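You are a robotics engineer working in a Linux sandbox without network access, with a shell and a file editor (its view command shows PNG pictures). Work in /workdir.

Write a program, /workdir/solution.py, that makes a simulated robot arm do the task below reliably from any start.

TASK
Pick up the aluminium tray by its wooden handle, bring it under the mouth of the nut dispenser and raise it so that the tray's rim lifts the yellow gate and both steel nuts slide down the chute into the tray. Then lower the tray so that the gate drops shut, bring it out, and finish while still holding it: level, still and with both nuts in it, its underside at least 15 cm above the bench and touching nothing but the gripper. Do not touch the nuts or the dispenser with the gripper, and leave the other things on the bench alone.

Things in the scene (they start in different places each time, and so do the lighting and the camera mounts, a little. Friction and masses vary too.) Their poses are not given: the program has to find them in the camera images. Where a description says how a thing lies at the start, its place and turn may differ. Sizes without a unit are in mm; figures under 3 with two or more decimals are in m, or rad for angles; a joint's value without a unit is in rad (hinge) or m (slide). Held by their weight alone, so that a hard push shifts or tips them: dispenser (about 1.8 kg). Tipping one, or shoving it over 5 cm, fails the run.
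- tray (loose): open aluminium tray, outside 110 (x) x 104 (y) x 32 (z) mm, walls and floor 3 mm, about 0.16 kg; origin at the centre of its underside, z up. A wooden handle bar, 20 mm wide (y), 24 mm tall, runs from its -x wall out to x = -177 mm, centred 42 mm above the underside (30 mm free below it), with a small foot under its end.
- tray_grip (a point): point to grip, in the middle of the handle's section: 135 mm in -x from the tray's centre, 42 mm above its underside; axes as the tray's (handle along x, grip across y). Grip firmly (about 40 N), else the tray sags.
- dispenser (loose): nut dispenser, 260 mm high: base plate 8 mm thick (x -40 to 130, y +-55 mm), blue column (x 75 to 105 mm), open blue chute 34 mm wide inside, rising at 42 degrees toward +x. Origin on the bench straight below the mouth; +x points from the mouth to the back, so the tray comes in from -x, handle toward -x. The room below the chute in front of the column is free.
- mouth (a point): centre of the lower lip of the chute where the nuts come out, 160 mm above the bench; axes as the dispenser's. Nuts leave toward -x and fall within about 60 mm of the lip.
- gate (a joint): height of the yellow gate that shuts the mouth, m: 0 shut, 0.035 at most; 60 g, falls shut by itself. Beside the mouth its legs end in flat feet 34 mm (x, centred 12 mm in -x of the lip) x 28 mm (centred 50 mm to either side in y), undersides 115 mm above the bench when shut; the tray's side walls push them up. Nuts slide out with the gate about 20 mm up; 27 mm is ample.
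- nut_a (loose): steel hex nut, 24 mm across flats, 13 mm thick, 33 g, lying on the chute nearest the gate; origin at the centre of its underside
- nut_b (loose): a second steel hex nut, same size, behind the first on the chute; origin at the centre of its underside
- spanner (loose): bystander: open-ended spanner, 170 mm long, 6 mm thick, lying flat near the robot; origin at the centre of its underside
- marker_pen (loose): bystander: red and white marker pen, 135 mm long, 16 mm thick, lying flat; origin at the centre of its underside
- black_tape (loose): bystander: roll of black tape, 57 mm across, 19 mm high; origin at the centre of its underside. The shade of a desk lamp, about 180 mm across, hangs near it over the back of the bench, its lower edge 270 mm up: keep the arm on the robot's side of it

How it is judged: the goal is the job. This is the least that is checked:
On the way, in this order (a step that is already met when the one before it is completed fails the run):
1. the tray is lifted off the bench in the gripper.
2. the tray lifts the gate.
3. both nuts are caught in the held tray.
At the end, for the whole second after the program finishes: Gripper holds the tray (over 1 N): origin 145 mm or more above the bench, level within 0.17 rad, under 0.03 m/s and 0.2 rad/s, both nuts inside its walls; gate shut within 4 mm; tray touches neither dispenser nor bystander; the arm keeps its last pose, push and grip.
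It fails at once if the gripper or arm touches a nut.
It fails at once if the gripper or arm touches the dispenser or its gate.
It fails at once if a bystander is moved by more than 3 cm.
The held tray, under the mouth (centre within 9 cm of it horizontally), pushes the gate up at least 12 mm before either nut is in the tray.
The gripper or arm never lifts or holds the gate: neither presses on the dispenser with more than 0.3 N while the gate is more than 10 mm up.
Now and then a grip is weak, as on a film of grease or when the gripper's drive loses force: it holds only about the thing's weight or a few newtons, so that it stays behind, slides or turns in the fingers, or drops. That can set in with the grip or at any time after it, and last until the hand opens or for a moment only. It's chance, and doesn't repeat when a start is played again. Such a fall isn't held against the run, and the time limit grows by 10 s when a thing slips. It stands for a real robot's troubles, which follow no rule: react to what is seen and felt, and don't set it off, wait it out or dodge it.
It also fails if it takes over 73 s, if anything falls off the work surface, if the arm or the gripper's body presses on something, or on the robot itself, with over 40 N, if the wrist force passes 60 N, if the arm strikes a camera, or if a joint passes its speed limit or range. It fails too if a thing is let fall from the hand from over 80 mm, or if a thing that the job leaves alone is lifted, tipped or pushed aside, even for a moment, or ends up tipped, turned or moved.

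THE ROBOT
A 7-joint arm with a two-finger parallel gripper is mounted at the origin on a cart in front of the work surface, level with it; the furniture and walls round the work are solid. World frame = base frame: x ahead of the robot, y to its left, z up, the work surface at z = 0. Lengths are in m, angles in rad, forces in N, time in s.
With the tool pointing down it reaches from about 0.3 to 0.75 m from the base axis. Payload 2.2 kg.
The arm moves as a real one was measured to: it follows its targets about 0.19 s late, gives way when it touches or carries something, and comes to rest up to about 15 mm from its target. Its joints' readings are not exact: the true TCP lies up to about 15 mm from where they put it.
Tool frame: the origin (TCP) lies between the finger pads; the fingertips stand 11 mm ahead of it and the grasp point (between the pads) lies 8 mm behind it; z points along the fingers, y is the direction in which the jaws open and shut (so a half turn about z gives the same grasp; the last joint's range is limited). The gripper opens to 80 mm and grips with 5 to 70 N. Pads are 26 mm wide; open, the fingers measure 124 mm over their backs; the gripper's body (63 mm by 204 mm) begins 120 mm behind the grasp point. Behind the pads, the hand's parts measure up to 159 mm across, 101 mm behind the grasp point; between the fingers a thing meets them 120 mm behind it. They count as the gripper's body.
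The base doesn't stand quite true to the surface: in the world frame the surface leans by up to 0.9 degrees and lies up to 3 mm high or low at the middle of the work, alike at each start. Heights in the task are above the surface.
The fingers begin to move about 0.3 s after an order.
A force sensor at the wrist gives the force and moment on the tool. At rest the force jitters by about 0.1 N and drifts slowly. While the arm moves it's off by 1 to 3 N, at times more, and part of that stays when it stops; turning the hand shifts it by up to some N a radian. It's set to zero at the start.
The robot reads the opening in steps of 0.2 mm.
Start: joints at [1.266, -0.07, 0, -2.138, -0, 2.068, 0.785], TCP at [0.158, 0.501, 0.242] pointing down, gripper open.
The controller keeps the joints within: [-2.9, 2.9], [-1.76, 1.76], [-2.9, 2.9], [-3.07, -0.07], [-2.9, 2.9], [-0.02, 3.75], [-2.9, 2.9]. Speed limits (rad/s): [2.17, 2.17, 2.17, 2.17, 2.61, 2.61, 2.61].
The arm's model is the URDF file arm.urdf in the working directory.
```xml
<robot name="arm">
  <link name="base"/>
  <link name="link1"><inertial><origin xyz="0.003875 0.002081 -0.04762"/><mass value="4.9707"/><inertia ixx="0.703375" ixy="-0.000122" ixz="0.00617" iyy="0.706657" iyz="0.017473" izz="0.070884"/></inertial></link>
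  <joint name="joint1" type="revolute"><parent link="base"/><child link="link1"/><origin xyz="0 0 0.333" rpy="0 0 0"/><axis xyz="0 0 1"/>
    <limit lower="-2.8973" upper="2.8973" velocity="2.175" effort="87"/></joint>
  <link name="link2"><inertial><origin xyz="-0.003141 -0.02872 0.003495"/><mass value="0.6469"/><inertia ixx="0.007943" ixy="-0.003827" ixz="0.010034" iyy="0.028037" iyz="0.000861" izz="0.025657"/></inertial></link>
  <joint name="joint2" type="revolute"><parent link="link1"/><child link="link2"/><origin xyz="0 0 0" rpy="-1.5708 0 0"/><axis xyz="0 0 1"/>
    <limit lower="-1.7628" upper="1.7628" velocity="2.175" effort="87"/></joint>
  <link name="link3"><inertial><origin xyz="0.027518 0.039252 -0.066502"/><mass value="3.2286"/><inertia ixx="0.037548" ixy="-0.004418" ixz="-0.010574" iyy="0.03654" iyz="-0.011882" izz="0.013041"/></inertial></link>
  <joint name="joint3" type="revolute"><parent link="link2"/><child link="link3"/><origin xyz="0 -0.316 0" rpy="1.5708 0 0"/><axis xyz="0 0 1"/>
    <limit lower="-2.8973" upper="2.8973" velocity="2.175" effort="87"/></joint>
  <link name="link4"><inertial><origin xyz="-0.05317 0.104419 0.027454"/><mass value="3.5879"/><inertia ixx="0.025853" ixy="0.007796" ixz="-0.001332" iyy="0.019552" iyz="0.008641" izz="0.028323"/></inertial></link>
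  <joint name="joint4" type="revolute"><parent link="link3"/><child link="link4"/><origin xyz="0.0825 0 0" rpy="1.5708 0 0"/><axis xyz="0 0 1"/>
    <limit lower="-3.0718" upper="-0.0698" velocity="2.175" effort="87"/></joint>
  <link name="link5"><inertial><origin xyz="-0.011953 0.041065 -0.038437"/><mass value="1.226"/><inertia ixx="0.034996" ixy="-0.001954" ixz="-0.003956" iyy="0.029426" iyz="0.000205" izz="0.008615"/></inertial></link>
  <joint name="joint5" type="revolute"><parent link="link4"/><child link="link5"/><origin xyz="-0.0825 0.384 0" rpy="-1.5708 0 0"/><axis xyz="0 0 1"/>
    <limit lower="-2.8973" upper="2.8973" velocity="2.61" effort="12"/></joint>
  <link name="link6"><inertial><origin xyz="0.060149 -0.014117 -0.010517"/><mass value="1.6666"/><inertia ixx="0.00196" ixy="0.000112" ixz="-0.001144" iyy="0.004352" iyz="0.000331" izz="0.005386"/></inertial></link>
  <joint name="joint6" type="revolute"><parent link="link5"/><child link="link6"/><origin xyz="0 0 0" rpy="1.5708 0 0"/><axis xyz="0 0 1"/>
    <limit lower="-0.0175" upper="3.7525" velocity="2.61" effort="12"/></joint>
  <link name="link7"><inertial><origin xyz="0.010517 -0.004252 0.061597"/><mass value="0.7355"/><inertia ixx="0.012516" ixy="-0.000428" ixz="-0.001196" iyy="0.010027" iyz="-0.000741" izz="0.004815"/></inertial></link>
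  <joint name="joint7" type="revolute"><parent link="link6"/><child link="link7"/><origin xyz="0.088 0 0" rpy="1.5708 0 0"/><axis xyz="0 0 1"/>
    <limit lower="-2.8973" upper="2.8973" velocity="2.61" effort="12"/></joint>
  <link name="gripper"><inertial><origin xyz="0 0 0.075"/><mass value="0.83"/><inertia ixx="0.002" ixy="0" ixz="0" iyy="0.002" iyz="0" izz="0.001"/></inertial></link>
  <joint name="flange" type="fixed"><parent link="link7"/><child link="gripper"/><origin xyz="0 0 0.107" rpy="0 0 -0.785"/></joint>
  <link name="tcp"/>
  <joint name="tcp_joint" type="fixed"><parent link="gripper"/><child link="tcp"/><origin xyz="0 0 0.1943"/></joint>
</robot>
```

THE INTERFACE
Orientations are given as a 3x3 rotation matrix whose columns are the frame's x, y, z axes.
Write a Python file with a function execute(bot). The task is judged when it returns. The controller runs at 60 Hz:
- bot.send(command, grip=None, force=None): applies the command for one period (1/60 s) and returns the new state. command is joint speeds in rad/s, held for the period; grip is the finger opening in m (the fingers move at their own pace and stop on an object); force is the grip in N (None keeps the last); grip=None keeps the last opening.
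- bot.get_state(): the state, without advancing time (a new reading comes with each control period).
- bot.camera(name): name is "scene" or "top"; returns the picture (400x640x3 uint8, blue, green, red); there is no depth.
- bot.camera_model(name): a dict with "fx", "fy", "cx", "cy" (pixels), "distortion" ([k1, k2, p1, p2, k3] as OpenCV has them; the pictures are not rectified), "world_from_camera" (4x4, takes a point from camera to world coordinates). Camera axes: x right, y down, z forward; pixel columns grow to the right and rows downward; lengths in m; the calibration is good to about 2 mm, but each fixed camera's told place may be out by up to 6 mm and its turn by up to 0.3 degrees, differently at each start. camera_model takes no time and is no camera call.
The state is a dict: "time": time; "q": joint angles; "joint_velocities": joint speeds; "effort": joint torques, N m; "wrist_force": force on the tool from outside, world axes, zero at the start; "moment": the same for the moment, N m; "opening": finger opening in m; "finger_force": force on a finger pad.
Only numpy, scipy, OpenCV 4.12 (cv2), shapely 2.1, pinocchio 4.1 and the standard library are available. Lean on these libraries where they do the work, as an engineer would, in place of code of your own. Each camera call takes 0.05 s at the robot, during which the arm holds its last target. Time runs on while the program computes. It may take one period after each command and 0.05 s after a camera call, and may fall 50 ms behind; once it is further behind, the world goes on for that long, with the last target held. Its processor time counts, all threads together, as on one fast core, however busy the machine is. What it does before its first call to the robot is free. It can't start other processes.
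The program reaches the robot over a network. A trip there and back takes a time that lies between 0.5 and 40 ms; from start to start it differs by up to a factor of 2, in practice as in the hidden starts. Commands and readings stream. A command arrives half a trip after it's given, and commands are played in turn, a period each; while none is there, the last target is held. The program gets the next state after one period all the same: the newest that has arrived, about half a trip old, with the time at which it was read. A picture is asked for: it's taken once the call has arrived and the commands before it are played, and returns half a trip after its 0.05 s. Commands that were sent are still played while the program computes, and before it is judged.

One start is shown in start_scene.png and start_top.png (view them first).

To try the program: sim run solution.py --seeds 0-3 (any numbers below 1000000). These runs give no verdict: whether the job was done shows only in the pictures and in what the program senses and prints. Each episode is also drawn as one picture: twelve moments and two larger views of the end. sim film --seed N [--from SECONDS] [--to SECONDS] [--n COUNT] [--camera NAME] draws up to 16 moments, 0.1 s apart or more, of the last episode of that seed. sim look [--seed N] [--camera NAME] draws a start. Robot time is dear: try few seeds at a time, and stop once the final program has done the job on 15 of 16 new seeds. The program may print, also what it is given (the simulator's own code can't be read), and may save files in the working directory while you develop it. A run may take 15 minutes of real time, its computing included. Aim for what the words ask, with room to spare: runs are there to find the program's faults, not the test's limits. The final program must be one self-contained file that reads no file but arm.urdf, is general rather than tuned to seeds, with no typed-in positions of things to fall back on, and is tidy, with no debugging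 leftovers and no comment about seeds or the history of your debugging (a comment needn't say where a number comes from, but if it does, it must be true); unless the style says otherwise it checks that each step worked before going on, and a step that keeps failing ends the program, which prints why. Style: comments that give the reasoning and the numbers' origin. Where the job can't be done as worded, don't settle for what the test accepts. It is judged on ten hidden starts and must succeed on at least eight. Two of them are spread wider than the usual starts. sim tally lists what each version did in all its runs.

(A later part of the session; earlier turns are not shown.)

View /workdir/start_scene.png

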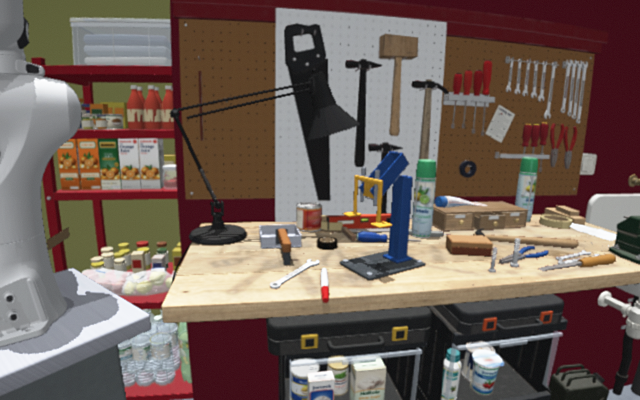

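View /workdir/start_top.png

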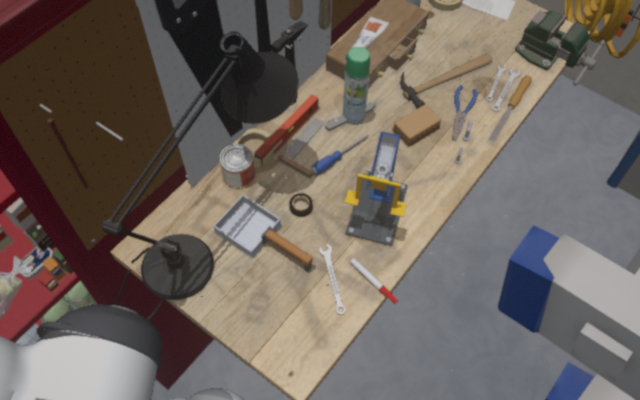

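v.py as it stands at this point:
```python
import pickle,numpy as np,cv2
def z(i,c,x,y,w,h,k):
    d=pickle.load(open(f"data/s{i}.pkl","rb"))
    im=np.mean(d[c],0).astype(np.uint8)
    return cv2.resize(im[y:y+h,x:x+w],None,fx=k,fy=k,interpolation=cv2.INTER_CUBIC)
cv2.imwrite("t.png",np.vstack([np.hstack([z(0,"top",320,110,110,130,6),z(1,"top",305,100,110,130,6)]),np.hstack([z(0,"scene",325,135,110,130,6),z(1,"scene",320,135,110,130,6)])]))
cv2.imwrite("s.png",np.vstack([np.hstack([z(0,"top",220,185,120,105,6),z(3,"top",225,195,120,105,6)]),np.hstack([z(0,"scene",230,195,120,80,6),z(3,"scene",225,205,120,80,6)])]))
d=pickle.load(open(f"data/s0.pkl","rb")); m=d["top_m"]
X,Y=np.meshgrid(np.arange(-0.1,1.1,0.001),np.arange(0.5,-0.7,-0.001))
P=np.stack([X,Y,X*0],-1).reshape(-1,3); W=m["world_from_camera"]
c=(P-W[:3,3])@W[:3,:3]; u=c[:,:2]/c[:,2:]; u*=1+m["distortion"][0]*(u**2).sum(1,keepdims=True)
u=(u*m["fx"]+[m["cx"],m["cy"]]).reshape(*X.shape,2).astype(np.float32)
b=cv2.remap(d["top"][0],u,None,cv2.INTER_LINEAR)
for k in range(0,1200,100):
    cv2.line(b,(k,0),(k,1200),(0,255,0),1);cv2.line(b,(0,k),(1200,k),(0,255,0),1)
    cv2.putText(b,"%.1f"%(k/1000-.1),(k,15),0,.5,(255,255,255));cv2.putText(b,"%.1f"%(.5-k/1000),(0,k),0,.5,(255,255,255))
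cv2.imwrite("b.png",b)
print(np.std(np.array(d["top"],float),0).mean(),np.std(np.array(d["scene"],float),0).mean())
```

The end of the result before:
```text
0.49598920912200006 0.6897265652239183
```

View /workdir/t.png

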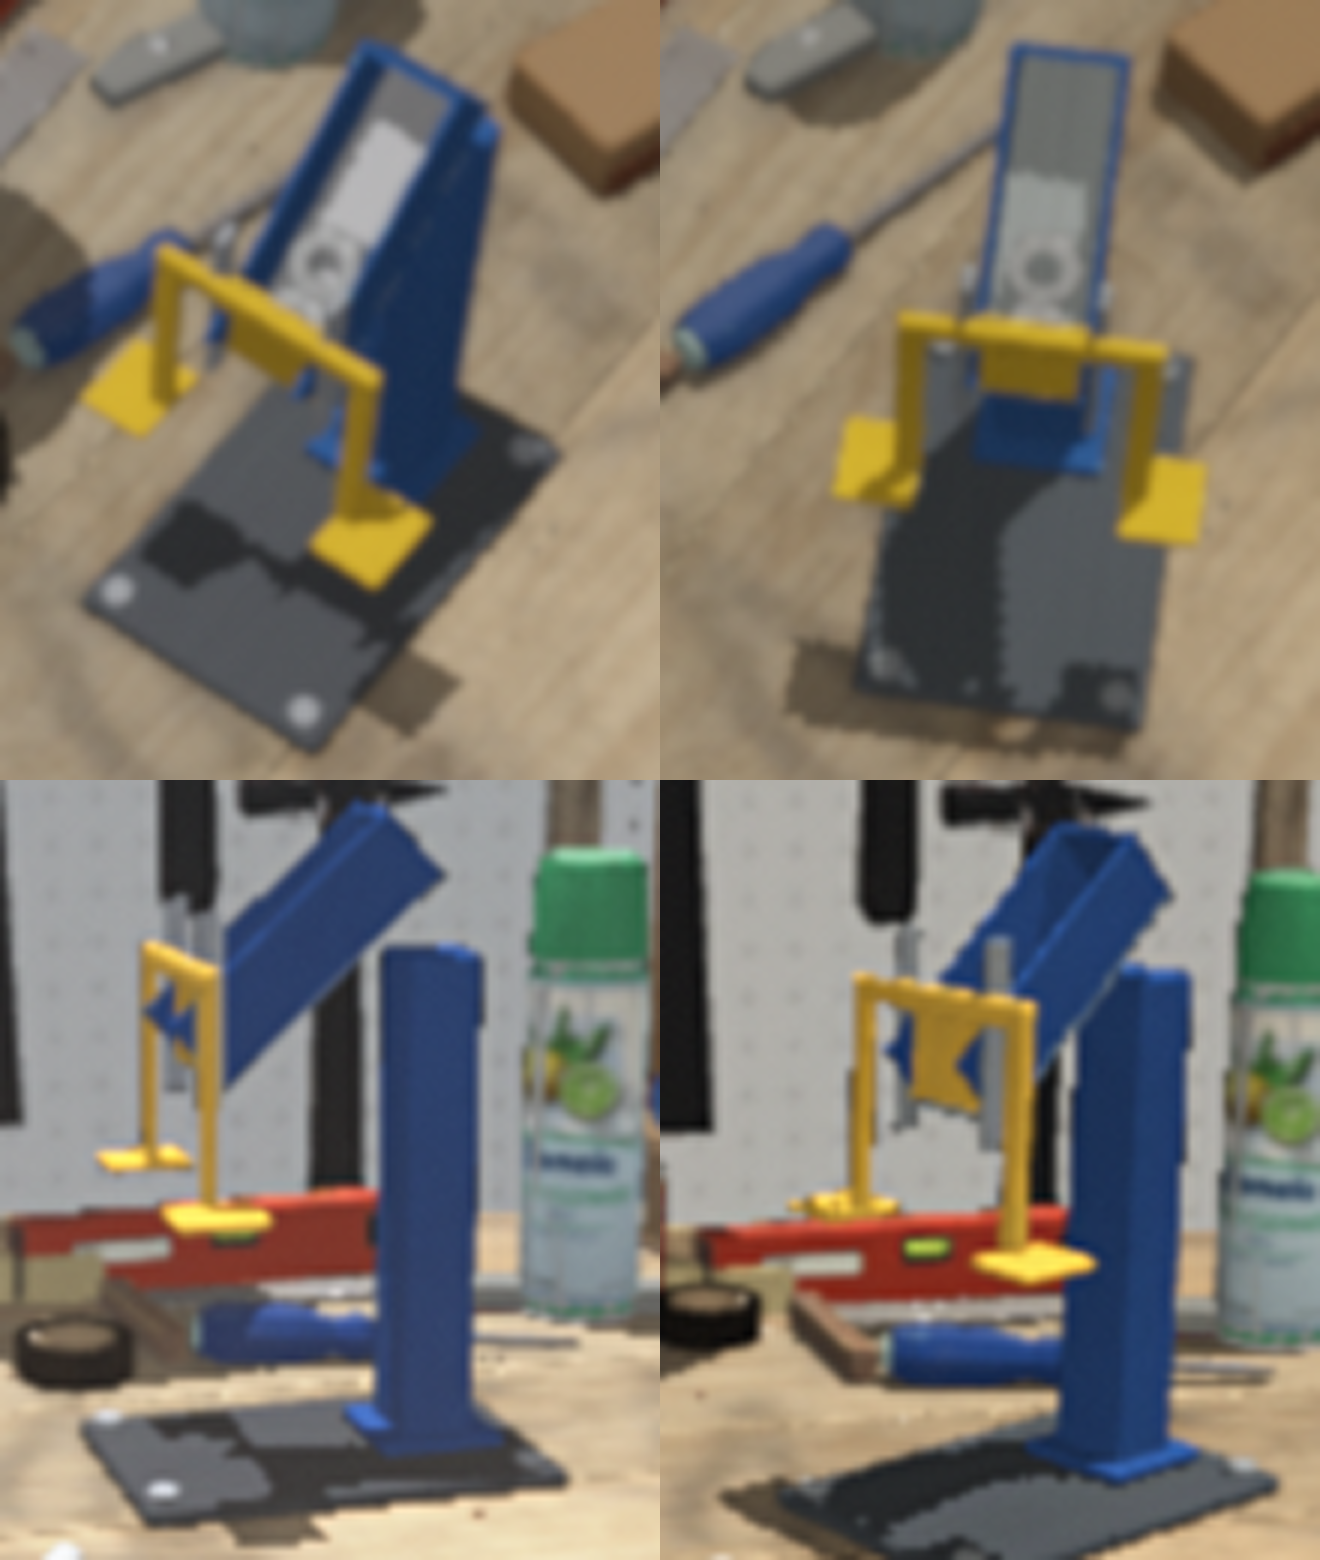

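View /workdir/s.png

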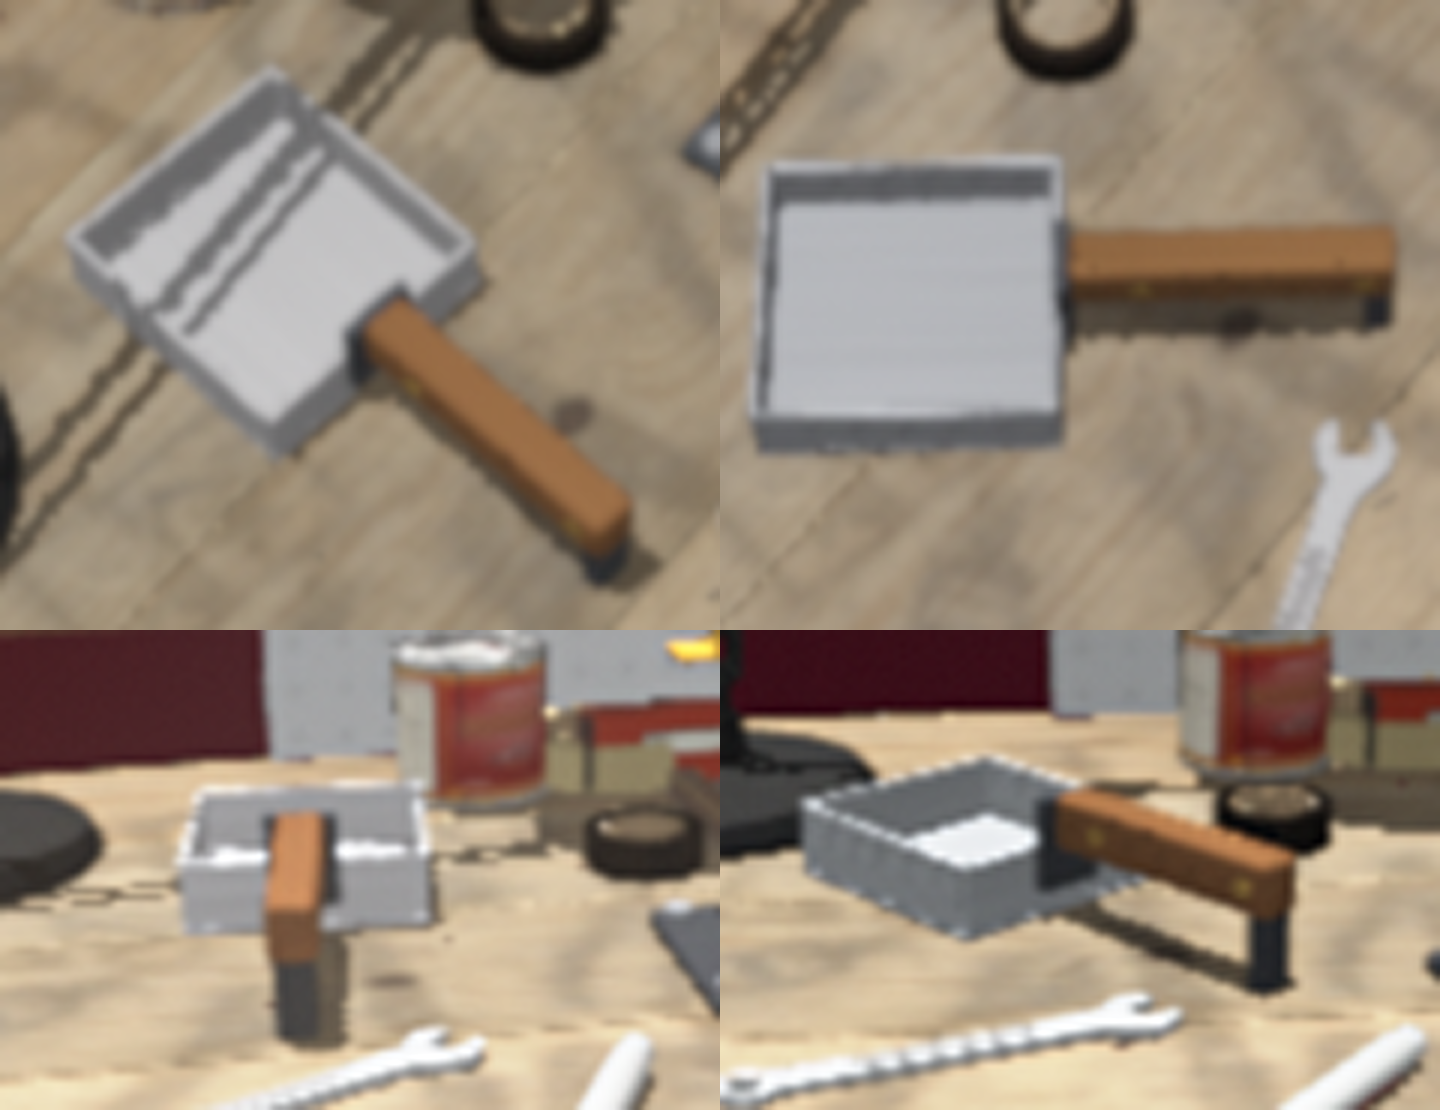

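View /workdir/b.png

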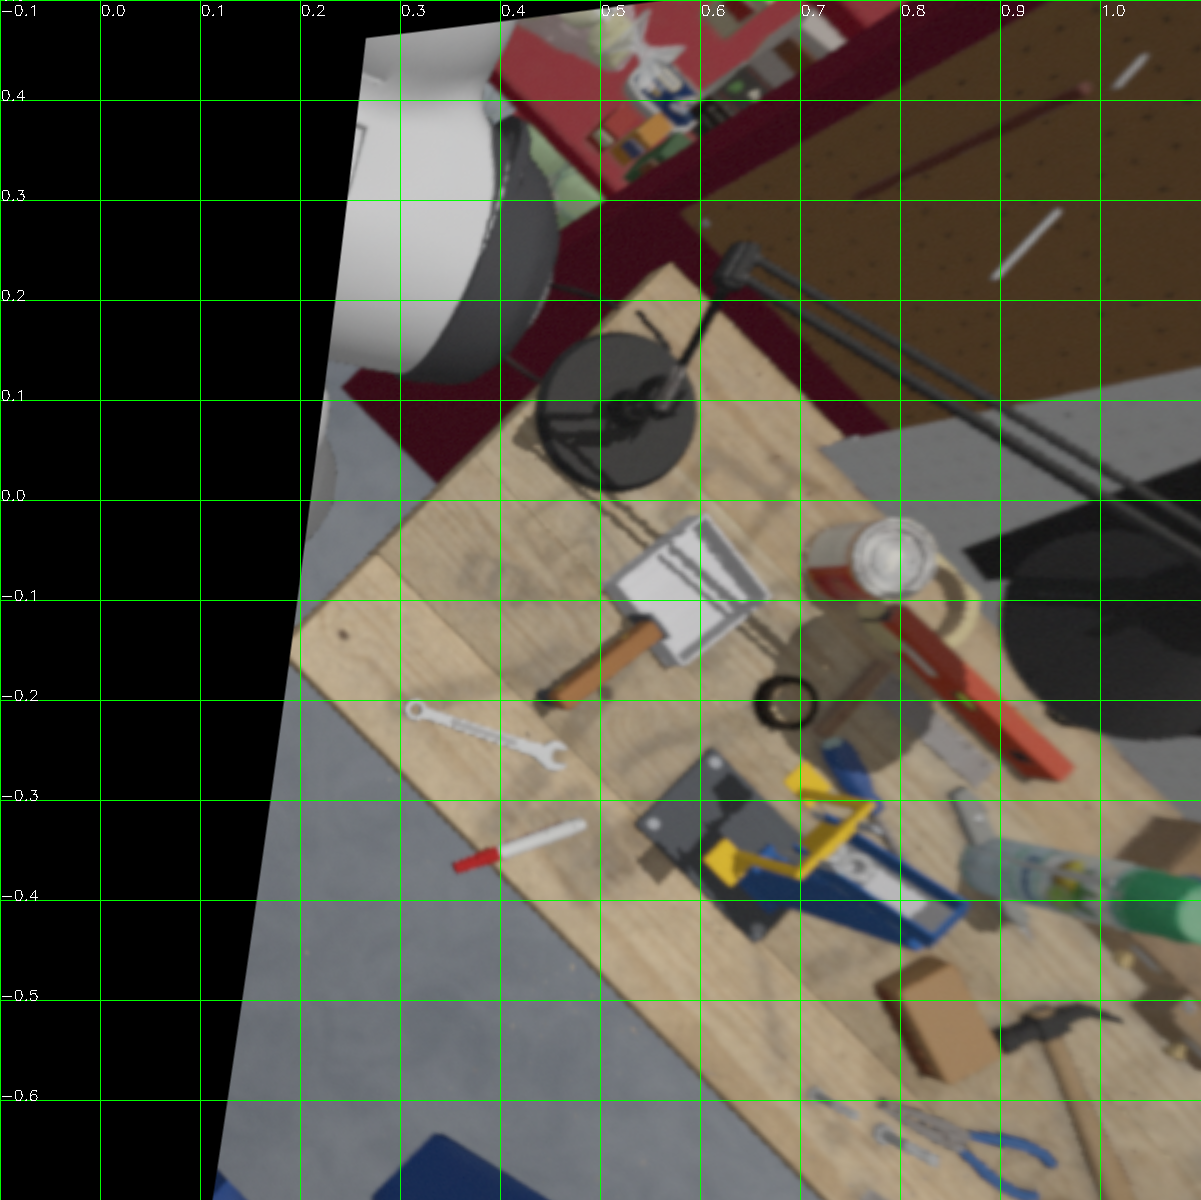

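```bash
cd /workdir; cat > v.py <<'E'
import pickle,numpy as np,cv2
np.set_printoptions(precision=3,suppress=True)
def ray(m,u):
    K=np.array([[m["fx"],0,m["cx"]],[0,m["fy"],m["cy"]],[0,0,1]])
    p=cv2.undistortPoints(np.array([[u]],float),K,m["distortion"])[0,0]
    W=m["world_from_camera"]; d=W[:3,:3]@[*p,1]; return W[:3,3],d/np.linalg.norm(d)
def tri(d,a,b):
    A=0;B=0
    for o,v in(ray(d["top_m"],a),ray(d["scene_m"],b)):
        M=np.eye(3)-np.outer(v,v);A=A+M;B=B+M@o
    return np.linalg.solve(A,B)
d=pickle.load(open("data/s0.pkl","rb"))
print("lamp elbow",tri(d,(113,226),(175,113)),"shade",tri(d,(258,88),(333,122)),"top",tri(d,(233,45),(318,75)))
d=pickle.load(open("data/s1.pkl","rb"))
T=lambda x,y:(305+(x-660)/6-.5,100+y/6-.5); S=lambda x,y:(320+(x-660)/6-.5,135+(y-780)/6-.5)
P={k:tri(d,T(*a),S(*b)) for k,(a,b) in dict(barL=((900,318),(857,975)),barR=((1167,352),(1033,1000)),baseL=((855,690),(780,1492)),baseBR=((1192,355),(1277,1472)),chuteL=((1013,43),(1060,825)),chuteR=((1131,57),(1135,838)),footR=((1197,545),(1030,1275)),footRb=((1205,463),(1095,1260)),footRi=((1118,538),(977,1258)),legR=((1135,510),(1015,1250)),plateR=((1080,398),(980,1112)),plateL=((980,390),(915,1098)),rodR=((1105,290),(998,938))).items()}
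o=(P["barL"]+P["barR"])/2;o[2]=0;y=P["barL"]-P["barR"];y[2]=0;y/=np.linalg.norm(y);R=np.array([np.cross(y,[0,0,1]),y,[0,0,1]])
for k in P:print(k,R@(P[k]-o)*1000)
rows=[]
for i in (0,1,6,10,11,13):
    d=pickle.load(open(f"data/s{i}.pkl","rb"))
    r=[]
    for im in (d["top"][0][90:360,150:500],d["scene"][0][90:360,170:520]):
        h=cv2.cvtColor(im,cv2.COLOR_BGR2HSV_FULL)
        r+=[cv2.applyColorMap(np.clip((h[...,0].astype(int)+10)%256*4,0,255).astype(np.uint8),cv2.COLORMAP_JET),cv2.applyColorMap(h[...,1],cv2.COLORMAP_JET)]
    rows.append(np.hstack(r))
cv2.imwrite("t.png",np.vstack(rows))
E
python3 v.py
```

View /workdir/t.png

```text
lamp elbow [0.435 0.142 0.339] shade [ 0.753 -0.128  0.293] top [ 0.741 -0.092  0.425]
barL [ -0.     44.67  204.261]
barR [ -0.    -44.67  205.073]
baseL [-27.344  56.043   4.416]
baseBR [139.279 -50.352   6.604]
chuteL [ 77.727  19.044 257.085]
chuteR [ 78.317 -19.281 255.008]
footR [-15.819 -62.568 115.633]
footRb [ 17.873 -61.253 115.251]
footRi [-15.918 -35.776 115.361]
legR [ -3.758 -40.776 116.906]
plateR [  5.852 -16.125 161.915]
plateL [  4.83   17.568 161.604]
rodR [  7.014 -21.579 223.811]
```

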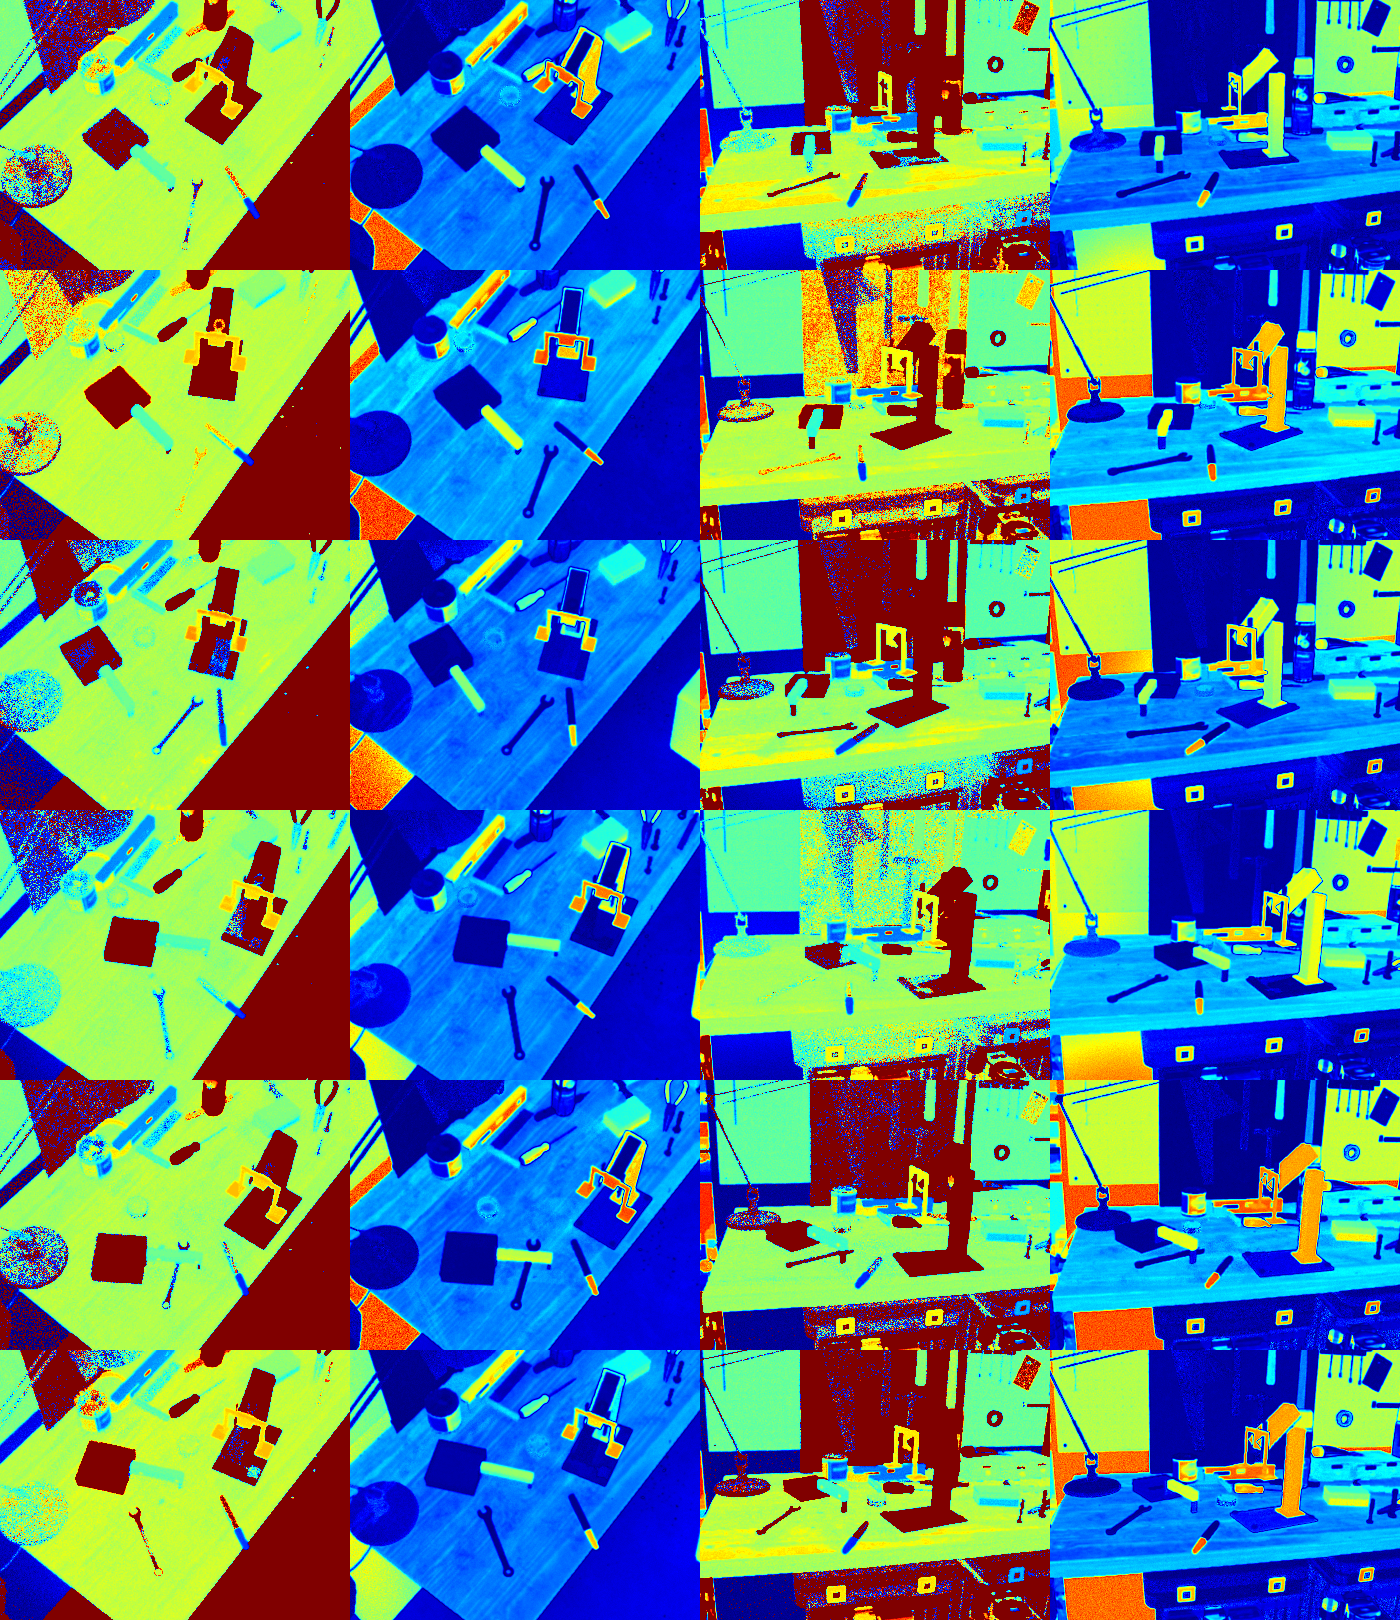

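```bash
cd /workdir; cat > vis.py <<'E'
import itertools
import cv2
import numpy as np
import pinocchio as pin
from scipy.special import expit
cv2.setNumThreads(1)
MM = 1e-3

def pose(x=0.0, y=0.0, z=0.0, yaw=0.0, pitch=0.0, roll=0.0):
    T = np.eye(4)
    T[:3, :3] = pin.rpy.rpyToMatrix(float(roll), float(pitch), float(yaw))
    T[:3, 3] = x, y, z
    return T

def nudge(step):
    T = np.eye(4)
    T[:3, :3] = pin.exp3(np.asarray(step[3:6], float))
    T[:3, 3] = step[:3]
    return T

def apply(T, points):
    return np.asarray(points) @ T[:3, :3].T + T[:3, 3]

def heading(T):
    return np.arctan2(T[1, 0], T[0, 0])

inv = np.linalg.inv

class Shape:
    def __init__(self, *boxes):
        self.colours = np.array([b[0] for b in boxes])
        self.frames, self.halves = [], []
        points, tangents, owners = [], [], []
        for k, (_, xs, ys, zs, *frame) in enumerate(boxes):
            span = np.sort([xs, ys, zs]) * MM
            T = (frame[0] if frame else np.eye(4)) @ pose(*span.mean(1))
            half = (span[:, 1] - span[:, 0]) / 2
            self.frames.append(T)
            self.halves.append(half)
            for axis in range(3):
                count = int(2 * half[axis] / (5 * MM))
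                for signs in itertools.product((-1, 1), repeat=2):
                    edge = np.tile(np.insert(signs, axis, 0) * half, (count, 1))
                    edge[:, axis] = half[axis] * ((np.arange(count) * 2 + 1) / max(count, 1) - 1)
                    points.append(apply(T, edge))
                    tangents.append(np.tile(T[:3, axis], (count, 1)))
                    owners += [k] * count
        self.frames, self.halves = np.array(self.frames), np.array(self.halves)
        self.points, self.tangents = np.vstack(points), np.vstack(tangents)
        self.point_colours = self.colours[owners]

    def cast(self, T, eye, rays):
        """Ray parameter at which each ray enters each box (inf where it misses)."""
        F = inv(T @ self.frames)
        origin = F[:, :3, :3] @ eye + F[:, :3, 3]
        slope = 1 / (F[:, :3, :3] @ rays.T + 1e-12)
        centre = -origin[..., None] * slope
        width = self.halves[..., None] * np.abs(slope)
        near, far = (centre - width).max(1), (centre + width).min(1)
        return np.where((near < far) & (near > 0), near, np.inf)

TRAY = Shape(
    ("metal", (-55, 55), (-52, 52), (0, 3)),
    ("metal", (-55, 55), (49, 52), (0, 32)),
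    ("metal", (-55, 55), (-52, -49), (0, 32)),
    ("metal", (52, 55), (-52, 52), (0, 32)),
    ("metal", (-55, -52), (-52, 52), (0, 32)),
    ("wood", (-177, -59), (-10, 10), (30, 54)),
    ("", (-59, -54), (-14, 14), (16, 54)),
    ("", (-175, -165), (-7, 7), (0, 30)))
CHUTE = pose(0, 0, 0.160, pitch=-np.radians(42))
DISPENSER = Shape(
    ("metal", (-40, 130), (-55, 55), (0, 8)),
    ("blue", (75, 105), (-20, 20), (12, 205)),
    ("blue", (67, 113), (-28, 28), (8, 12)),
    ("blue", (0, 115), (17, 20), (-4, 30), CHUTE),
    ("blue", (0, 115), (-20, -17), (-4, 30), CHUTE),
    ("blue", (112, 115), (-20, 20), (-4, 30), CHUTE),
    ("", (0, 112), (-17, 17), (-4, 0), CHUTE),
    ("", (-6, 0), (21, 27), (155, 225)),
    ("", (-6, 0), (-27, -21), (155, 225)))
GATE = Shape(
    ("yellow", (-29, 5), (36, 64), (115, 118)),
    ("yellow", (-29, 5), (-64, -36), (115, 118)),
    ("yellow", (-13, -7), (37, 45), (118, 205)),
    ("yellow", (-13, -7), (-45, -37), (118, 205)),
    ("yellow", (-13, -7), (-45, 45), (198, 205)),
    ("yellow", (-7, -3), (-17, 17), (161, 205)))

class View:
    def __init__(self, image, model, correction):
        self.K = np.array([[model["fx"], 0, model["cx"]], [0, model["fy"], model["cy"]], [0, 0, 1]])
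        self.told = np.array(model["world_from_camera"])
        self.image = cv2.undistort(image, self.K, np.array(model["distortion"], float))
        self.correct(correction)
        bgr = self.image.astype(np.float32)
        hue, sat, val = cv2.split(cv2.cvtColor(bgr, cv2.COLOR_BGR2HSV))
        def band(x, low, high, soft):
            return expit((x - low) / soft) * expit((high - x) / soft)
        self.maps = {
            "yellow": band(hue, 39, 64, 1.5) * expit((sat - 0.45) / 0.04),
            "wood": band(hue, 15, 32, 1.5) * expit((sat - 0.38) / 0.03),
            "blue": band(hue, 195, 245, 4) * expit((sat - 0.35) / 0.05),
            "metal": np.maximum(expit((0.14 - sat) / 0.02), band(hue, 150, 300, 10) * expit((0.3 - sat) / 0.03))}
        b, g, r = cv2.split(bgr)
        self.tone = cv2.merge([r - b, 1.5 * (g - (r + b) / 2), 0.15 * (r + g + b) / 3])

    def correct(self, correction):
        self.T = self.told @ nudge(correction)
        self.eye = self.T[:3, 3]
        self.P = self.K @ inv(self.T)[:3]

    def project(self, points):
        h = points @ self.P[:, :3].T + self.P[:, 3]
        return h[..., :2] / h[..., 2:]

    def rays(self, pixels):
        return np.c_[pixels, np.ones(len(pixels))] @ (self.T[:3, :3] @ inv(self.K)).T

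def sample(image, pixels):
    return cv2.remap(image, pixels.astype(np.float32), None, cv2.INTER_LINEAR)

def outline(view, shape, T, scene):
    keep = shape.point_colours != ""
    points, colours = shape.points[keep], shape.point_colours[keep]
    world = apply(T, points)
    pixels = view.project(world)
    along = view.project(world + MM * shape.tangents[keep] @ T[:3, :3].T) - pixels
    normals = along[:, ::-1] * [1, -1] / (np.linalg.norm(along, axis=1, keepdims=True) + 1e-9)
    depth = (world - view.eye) @ view.T[:3, 2]
    names = np.concatenate([s.colours for s, _ in scene])
    sides = []
    for side in (-0.5, 0.5):
        rays = view.rays(pixels + side * normals)
        hits = np.vstack([s.cast(S, view.eye, rays) for s, S in scene])
        first = hits.min(0)
        same = (names[hits.argmin(0)] == colours) & np.isfinite(first)
        sides.append((same, np.abs(first - depth) < 8 * MM, first < depth - 3 * MM))
    (same_a, near_a, front_a), (same_b, near_b, front_b) = sides
    a = same_a & near_a & ~same_b & ~front_b
    b = same_b & near_b & ~same_a & ~front_a
    normals[b] *= -1
    return points[a | b], pixels[a | b], normals[a | b], colours[a | b]

def edges(view, shape, T, scene, reach):
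    points, pixels, normals, colours = outline(view, shape, T, scene)
    if not len(points):
        return points, pixels, normals, np.zeros(0, bool)
    steps = np.arange(-reach - 1.5, reach + 1.51, 0.25)
    lines = pixels[:, None] + steps[:, None] * normals[:, None]
    member = np.zeros(lines.shape[:2])
    for colour in set(colours):
        member[colours == colour] = sample(view.maps[colour], lines[colours == colour])
    tone = sample(view.tone, lines)
    slope = np.linalg.norm(tone[:, 8:-4] - tone[:, 4:-8], axis=2)
    drop = np.clip(member[:, :-12] - member[:, 12:], 0, 1)
    steps = steps[6:-6]
    best = (np.sqrt(slope) * drop * np.exp(-0.5 * (steps / reach) ** 2)).argmax(1)
    rows = np.arange(len(best))
    shift = steps[best]
    for _ in range(2):
        weight = slope ** 2 * (np.abs(steps - shift[:, None]) <= 1.0) + 1e-9
        shift = weight @ steps / weight.sum(1)
    found = drop[rows, best] > 0.35
    return points, pixels + shift[:, None] * normals, normals, found

def solve(residuals, x, prior, scale, rounds=3):
    """Gauss-Newton with Cauchy weights."""
    for _ in range(rounds):
        r = residuals(x)
        J = np.array([residuals(x + 1e-5 * e) - r for e in np.eye(len(x))]).T / 1e-5
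        w = 1 / (1 + (r / scale) ** 2) / 2.0**2
        H = J.T @ (J * w[:, None]) + np.diag(prior ** -2.0)
        x = x - np.linalg.solve(H, J.T @ (w * r) + x / prior ** 2)
    return x, inv(H)

def fit(views, place, prior, others=(), reaches=(6, 4, 2.5, 2), cameras=None, x=None):
    prior = np.asarray(prior, float)
    x = np.zeros(len(prior)) if x is None else x
    for reach in reaches:
        bodies = place(x)
        seen = [[edges(v, s, T, bodies + list(others), reach) for s, T in bodies] for v in views]
        def residuals(x):
            if cameras: cameras(x)
            bodies = place(x)
            return np.concatenate([((v.project(apply(T, p[ok])) - at[ok]) * n[ok]).sum(1)
                for v, row in zip(views, seen) for (_, T), (p, at, n, ok) in zip(bodies, row)])
        x, cov = solve(residuals, x, prior, reach / 3)
    r = residuals(x)
    total = sum(len(e[0]) for row in seen for e in row)
    return x, np.sum(np.abs(r) < 1) / max(total, 1), np.sqrt(np.diag(cov)), seen

def grid(xs, ys, zs):
    return np.array(list(itertools.product(xs, ys, zs))) * MM

TRAY_CUES = [("wood", 1, grid(range(-168, -60, 20), [0], [52])),
             ("wood", -0.5, grid(range(-168, -60, 34), [-36, 36], [42])),
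             ("metal", 1, grid([-42, 0, 45], [-42, 0, 42], [28])),
             ("metal", -0.5, np.vstack([grid([-30, 30], [-76, 76], [16]), grid([80], [-30, 30], [16])]))]
DISPENSER_CUES = [("yellow", 1, grid([-10], [-41, -20, 0, 20, 41], [201])),
                  ("yellow", 1, grid([-22, -2], [-54, 54], [118])),
                  ("blue", 1, np.vstack([grid([90], [0], [30, 70]), apply(CHUTE, grid([40, 70, 100], [-19, 19], [28]))])),
                  ("metal", 0.5, grid([-30, 20], [-42, 42], [8]))]

def search(views, cues, count=3):
    top = views[0]
    colour, _, marks = cues[0]
    anchor = marks.mean(0)
    pixels = np.argwhere(top.maps[colour][::2, ::2] > 0.5)[:, ::-1] * 2.0
    rays = top.rays(pixels)
    spots = top.eye + rays * ((anchor[2] - top.eye[2]) / rays[:, 2:])
    radius = np.hypot(spots[:, 0], spots[:, 1])
    spots = spots[(radius > 0.25) & (radius < 0.9)]
    spots = spots[::len(spots) // 1500 + 1]
    if not len(spots): return []
    soft = [{c: cv2.GaussianBlur(v.maps[c], (0, 0), 1.5) for c, _, _ in cues} for v in views]
    yaws = np.radians(np.arange(-180, 180, 6))
    scores = np.zeros((len(yaws), len(spots)))
    for row, yaw in zip(scores, yaws):
        for colour, weight, marks in cues:
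            world = spots[:, None] + apply(pose(yaw=yaw), marks - anchor)
            for view, maps, share in zip(views, soft, (1, 0.5)):
                row += share * weight * sample(maps[colour], view.project(world)).mean(1)
    found = []
    for _ in range(count):
        i, j = np.unravel_index(scores.argmax(), scores.shape)
        found.append((scores[i, j], pose(*spots[j], yaws[i]) @ pose(*-anchor)))
        scores[:, np.linalg.norm(spots - spots[j], axis=1) < 0.03] = -9
    return found
E
cat > t1.py <<'E'
from vis import *
import pickle,time
np.set_printoptions(precision=3,suppress=True,linewidth=150)
def load(i):
    d=pickle.load(open(f"data/s{i}.pkl","rb"))
    return [View(d[n][0],d[n+"_m"],np.zeros(6)) for n in("top","scene")]
def draw(v,bodies,c,w=130,h=130,k=5,others=()):
    o=(v.project(np.array(c))-[w/2,h/2]).astype(int)
    im=cv2.warpAffine(v.image,np.array([[k,0,-o[0]*k],[0,k,-o[1]*k]],float),(w*k,h*k),flags=cv2.INTER_CUBIC)
    for s,T in bodies:
        p,at,n,ok=edges(v,s,T,list(bodies)+list(others),2)
        for u,a,g in zip(v.project(apply(T,p)),at,ok):
            cv2.circle(im,tuple(((u-o)*k).round().astype(int).tolist()),1,(0,255,0) if g else (0,0,255),-1)
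    return im
def first(V):
    a=search(V,TRAY_CUES);b=search(V,DISPENSER_CUES)
    T,D=a[0][1],b[0][1]
    def place(x):
        E=D@pose(x[3],x[4],0,x[5]); return [(TRAY,T@pose(x[0],x[1],0,x[2])),(DISPENSER,E),(GATE,E)]
    def cams(x):
        V[0].correct(x[6:12]);V[1].correct(x[12:18])
    x,q,sd,_=fit(V,place,[.02,.02,.2]*2+([.004]*3+[.003]*3)*2,cameras=cams,reaches=(7,5,3,2,2))
    return place(x),x,q,a,b
if __name__=="__main__":
  ims=[]
  for i in range(14):
    t=time.process_time();V=load(i);t1=time.process_time()
    B,x,q,a,b=first(V)
    print(i,np.array([s for s,_ in a+b]),"%.2f"%q,B[0][1][:2,3],round(np.degrees(heading(B[0][1]))),B[1][1][:2,3],round(np.degrees(heading(B[1][1]))),(x[6:]*1000).round(),"%.3f %.2f"%(t1-t,time.process_time()-t1))
    if i in(1,2): ims.append(np.hstack([np.vstack([draw(v,B,apply(B[1][1],[.04,0,.13]),100,130,6) for v in V])]));ims.append(np.vstack([draw(v,B,apply(B[0][1],[-.06,0,.03]),110,130,6) for v in V]))
  cv2.imwrite("t.png",np.hstack(ims[::2]));cv2.imwrite("s.png",np.hstack(ims[1::2]))
E
OMP_NUM_THREADS=1 python3 t1.py
```

View /workdir/t.png

View /workdir/s.png

```text
0 [2.661 2.052 1.979 4.436 2.151 2.055] 0.83 [ 0.574 -0.092] 39 [ 0.598 -0.314] -45 [-0. -0. -3. -1.  1. -0.  1.  2.  1. -2.  0. -2.] 0.066 0.27
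1 [2.497 1.832 1.814 3.422 1.82  1.688] 0.84 [ 0.579 -0.119] 32 [ 0.581 -0.338] -19 [ 0. -4. -3.  2.  2. -2. -2.  0. -2. -0. -0. -0.] 0.049 0.27
2 [2.462 1.892 1.791 4.175 2.083 2.031] 0.82 [ 0.53  -0.168] 34 [ 0.529 -0.379] -53 [-2.  1. -3. -2.  0. -0.  3. -2.  0. -0.  1. -2.] 0.049 0.28
3 [2.533 1.87  1.613 3.968 1.755 1.703] 0.81 [ 0.52  -0.071] 84 [ 0.559 -0.343] -33 [-3. -0. -2. -0. -2. -0.  3.  1. -2.  1.  1.  1.] 0.055 0.30
4 [2.566 1.884 1.837 4.344 2.089 2.041] 0.81 [ 0.588 -0.11 ] 61 [ 0.593 -0.323] -47 [-2. -4. -6.  1. -0. -1.  1.  2. -2. -0.  1.  0.] 0.051 0.26
5 [2.607 1.939 1.884 4.373 2.066 2.022] 0.75 [ 0.502 -0.087] 37 [ 0.59  -0.325] -43 [-2. -3. -3.  1. -0. -2.  1.  1. -3. -0.  1.  2.] 0.051 0.28
6 [2.625 2.112 2.038 3.361 1.785 1.554] 0.81 [ 0.604 -0.051] 28 [ 0.571 -0.33 ] -20 [-3. -1.  0. -0. -1. -0.  2.  4. -2. -1.  0.  1.] 0.051 0.27
7 [2.688 2.066 1.875 4.084 1.938 1.884] 0.80 [ 0.589 -0.113] 53 [ 0.574 -0.342] -32 [-1.  0. -2. -1.  1.  0.  2. -1. -1.  0. -0. -0.] 0.052 0.27
8 [2.688 2.023 1.977 3.705 1.751 1.629] 0.72 [ 0.558 -0.15 ] 45 [ 0.546 -0.414] -35 [-3. -2. -1.  1. -1. -1.  1.  2. -3. -1.  0.  2.] 0.048 0.28
9 [2.425 1.852 1.756 4.205 2.015 1.958] 0.77 [ 0.558 -0.047] 48 [ 0.575 -0.364] -38 [-1.  1. -4. -2.  1. -0.  3.  2.  2. -2.  1. -2.] 0.051 0.24
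10 [2.665 1.863 1.84  3.8   1.85  1.809] 0.79 [ 0.59 -0.16] 70 [ 0.56  -0.424] -37 [-2. -2. -3.  0.  1. -1.  0.  3. -1. -2.  0. -1.] 0.050 0.29
11 [2.587 1.84  1.714 4.203 2.185 1.804] 0.78 [ 0.472 -0.098] 79 [ 0.527 -0.4  ] -43 [-2. -3. -4.  1.  1. -0.  1. -1. -2.  1. -0. -0.] 0.053 0.29
12 [2.72  2.032 1.934 4.316 1.965 1.773] 0.76 [ 0.461 -0.11 ] 57 [ 0.553 -0.344] -37 [-1. -2. -3.  0.  1. -1.  1. -0. -1.  0.  0.  2.] 0.052 0.28
13 [2.522 1.922 1.6   3.976 1.812 1.807] 0.83 [ 0.596 -0.076] 69 [ 0.571 -0.376] -33 [-1.  1. -2. -2.  1. -0.  2.  2.  1. -0.  1.  0.] 0.053 0.27
```

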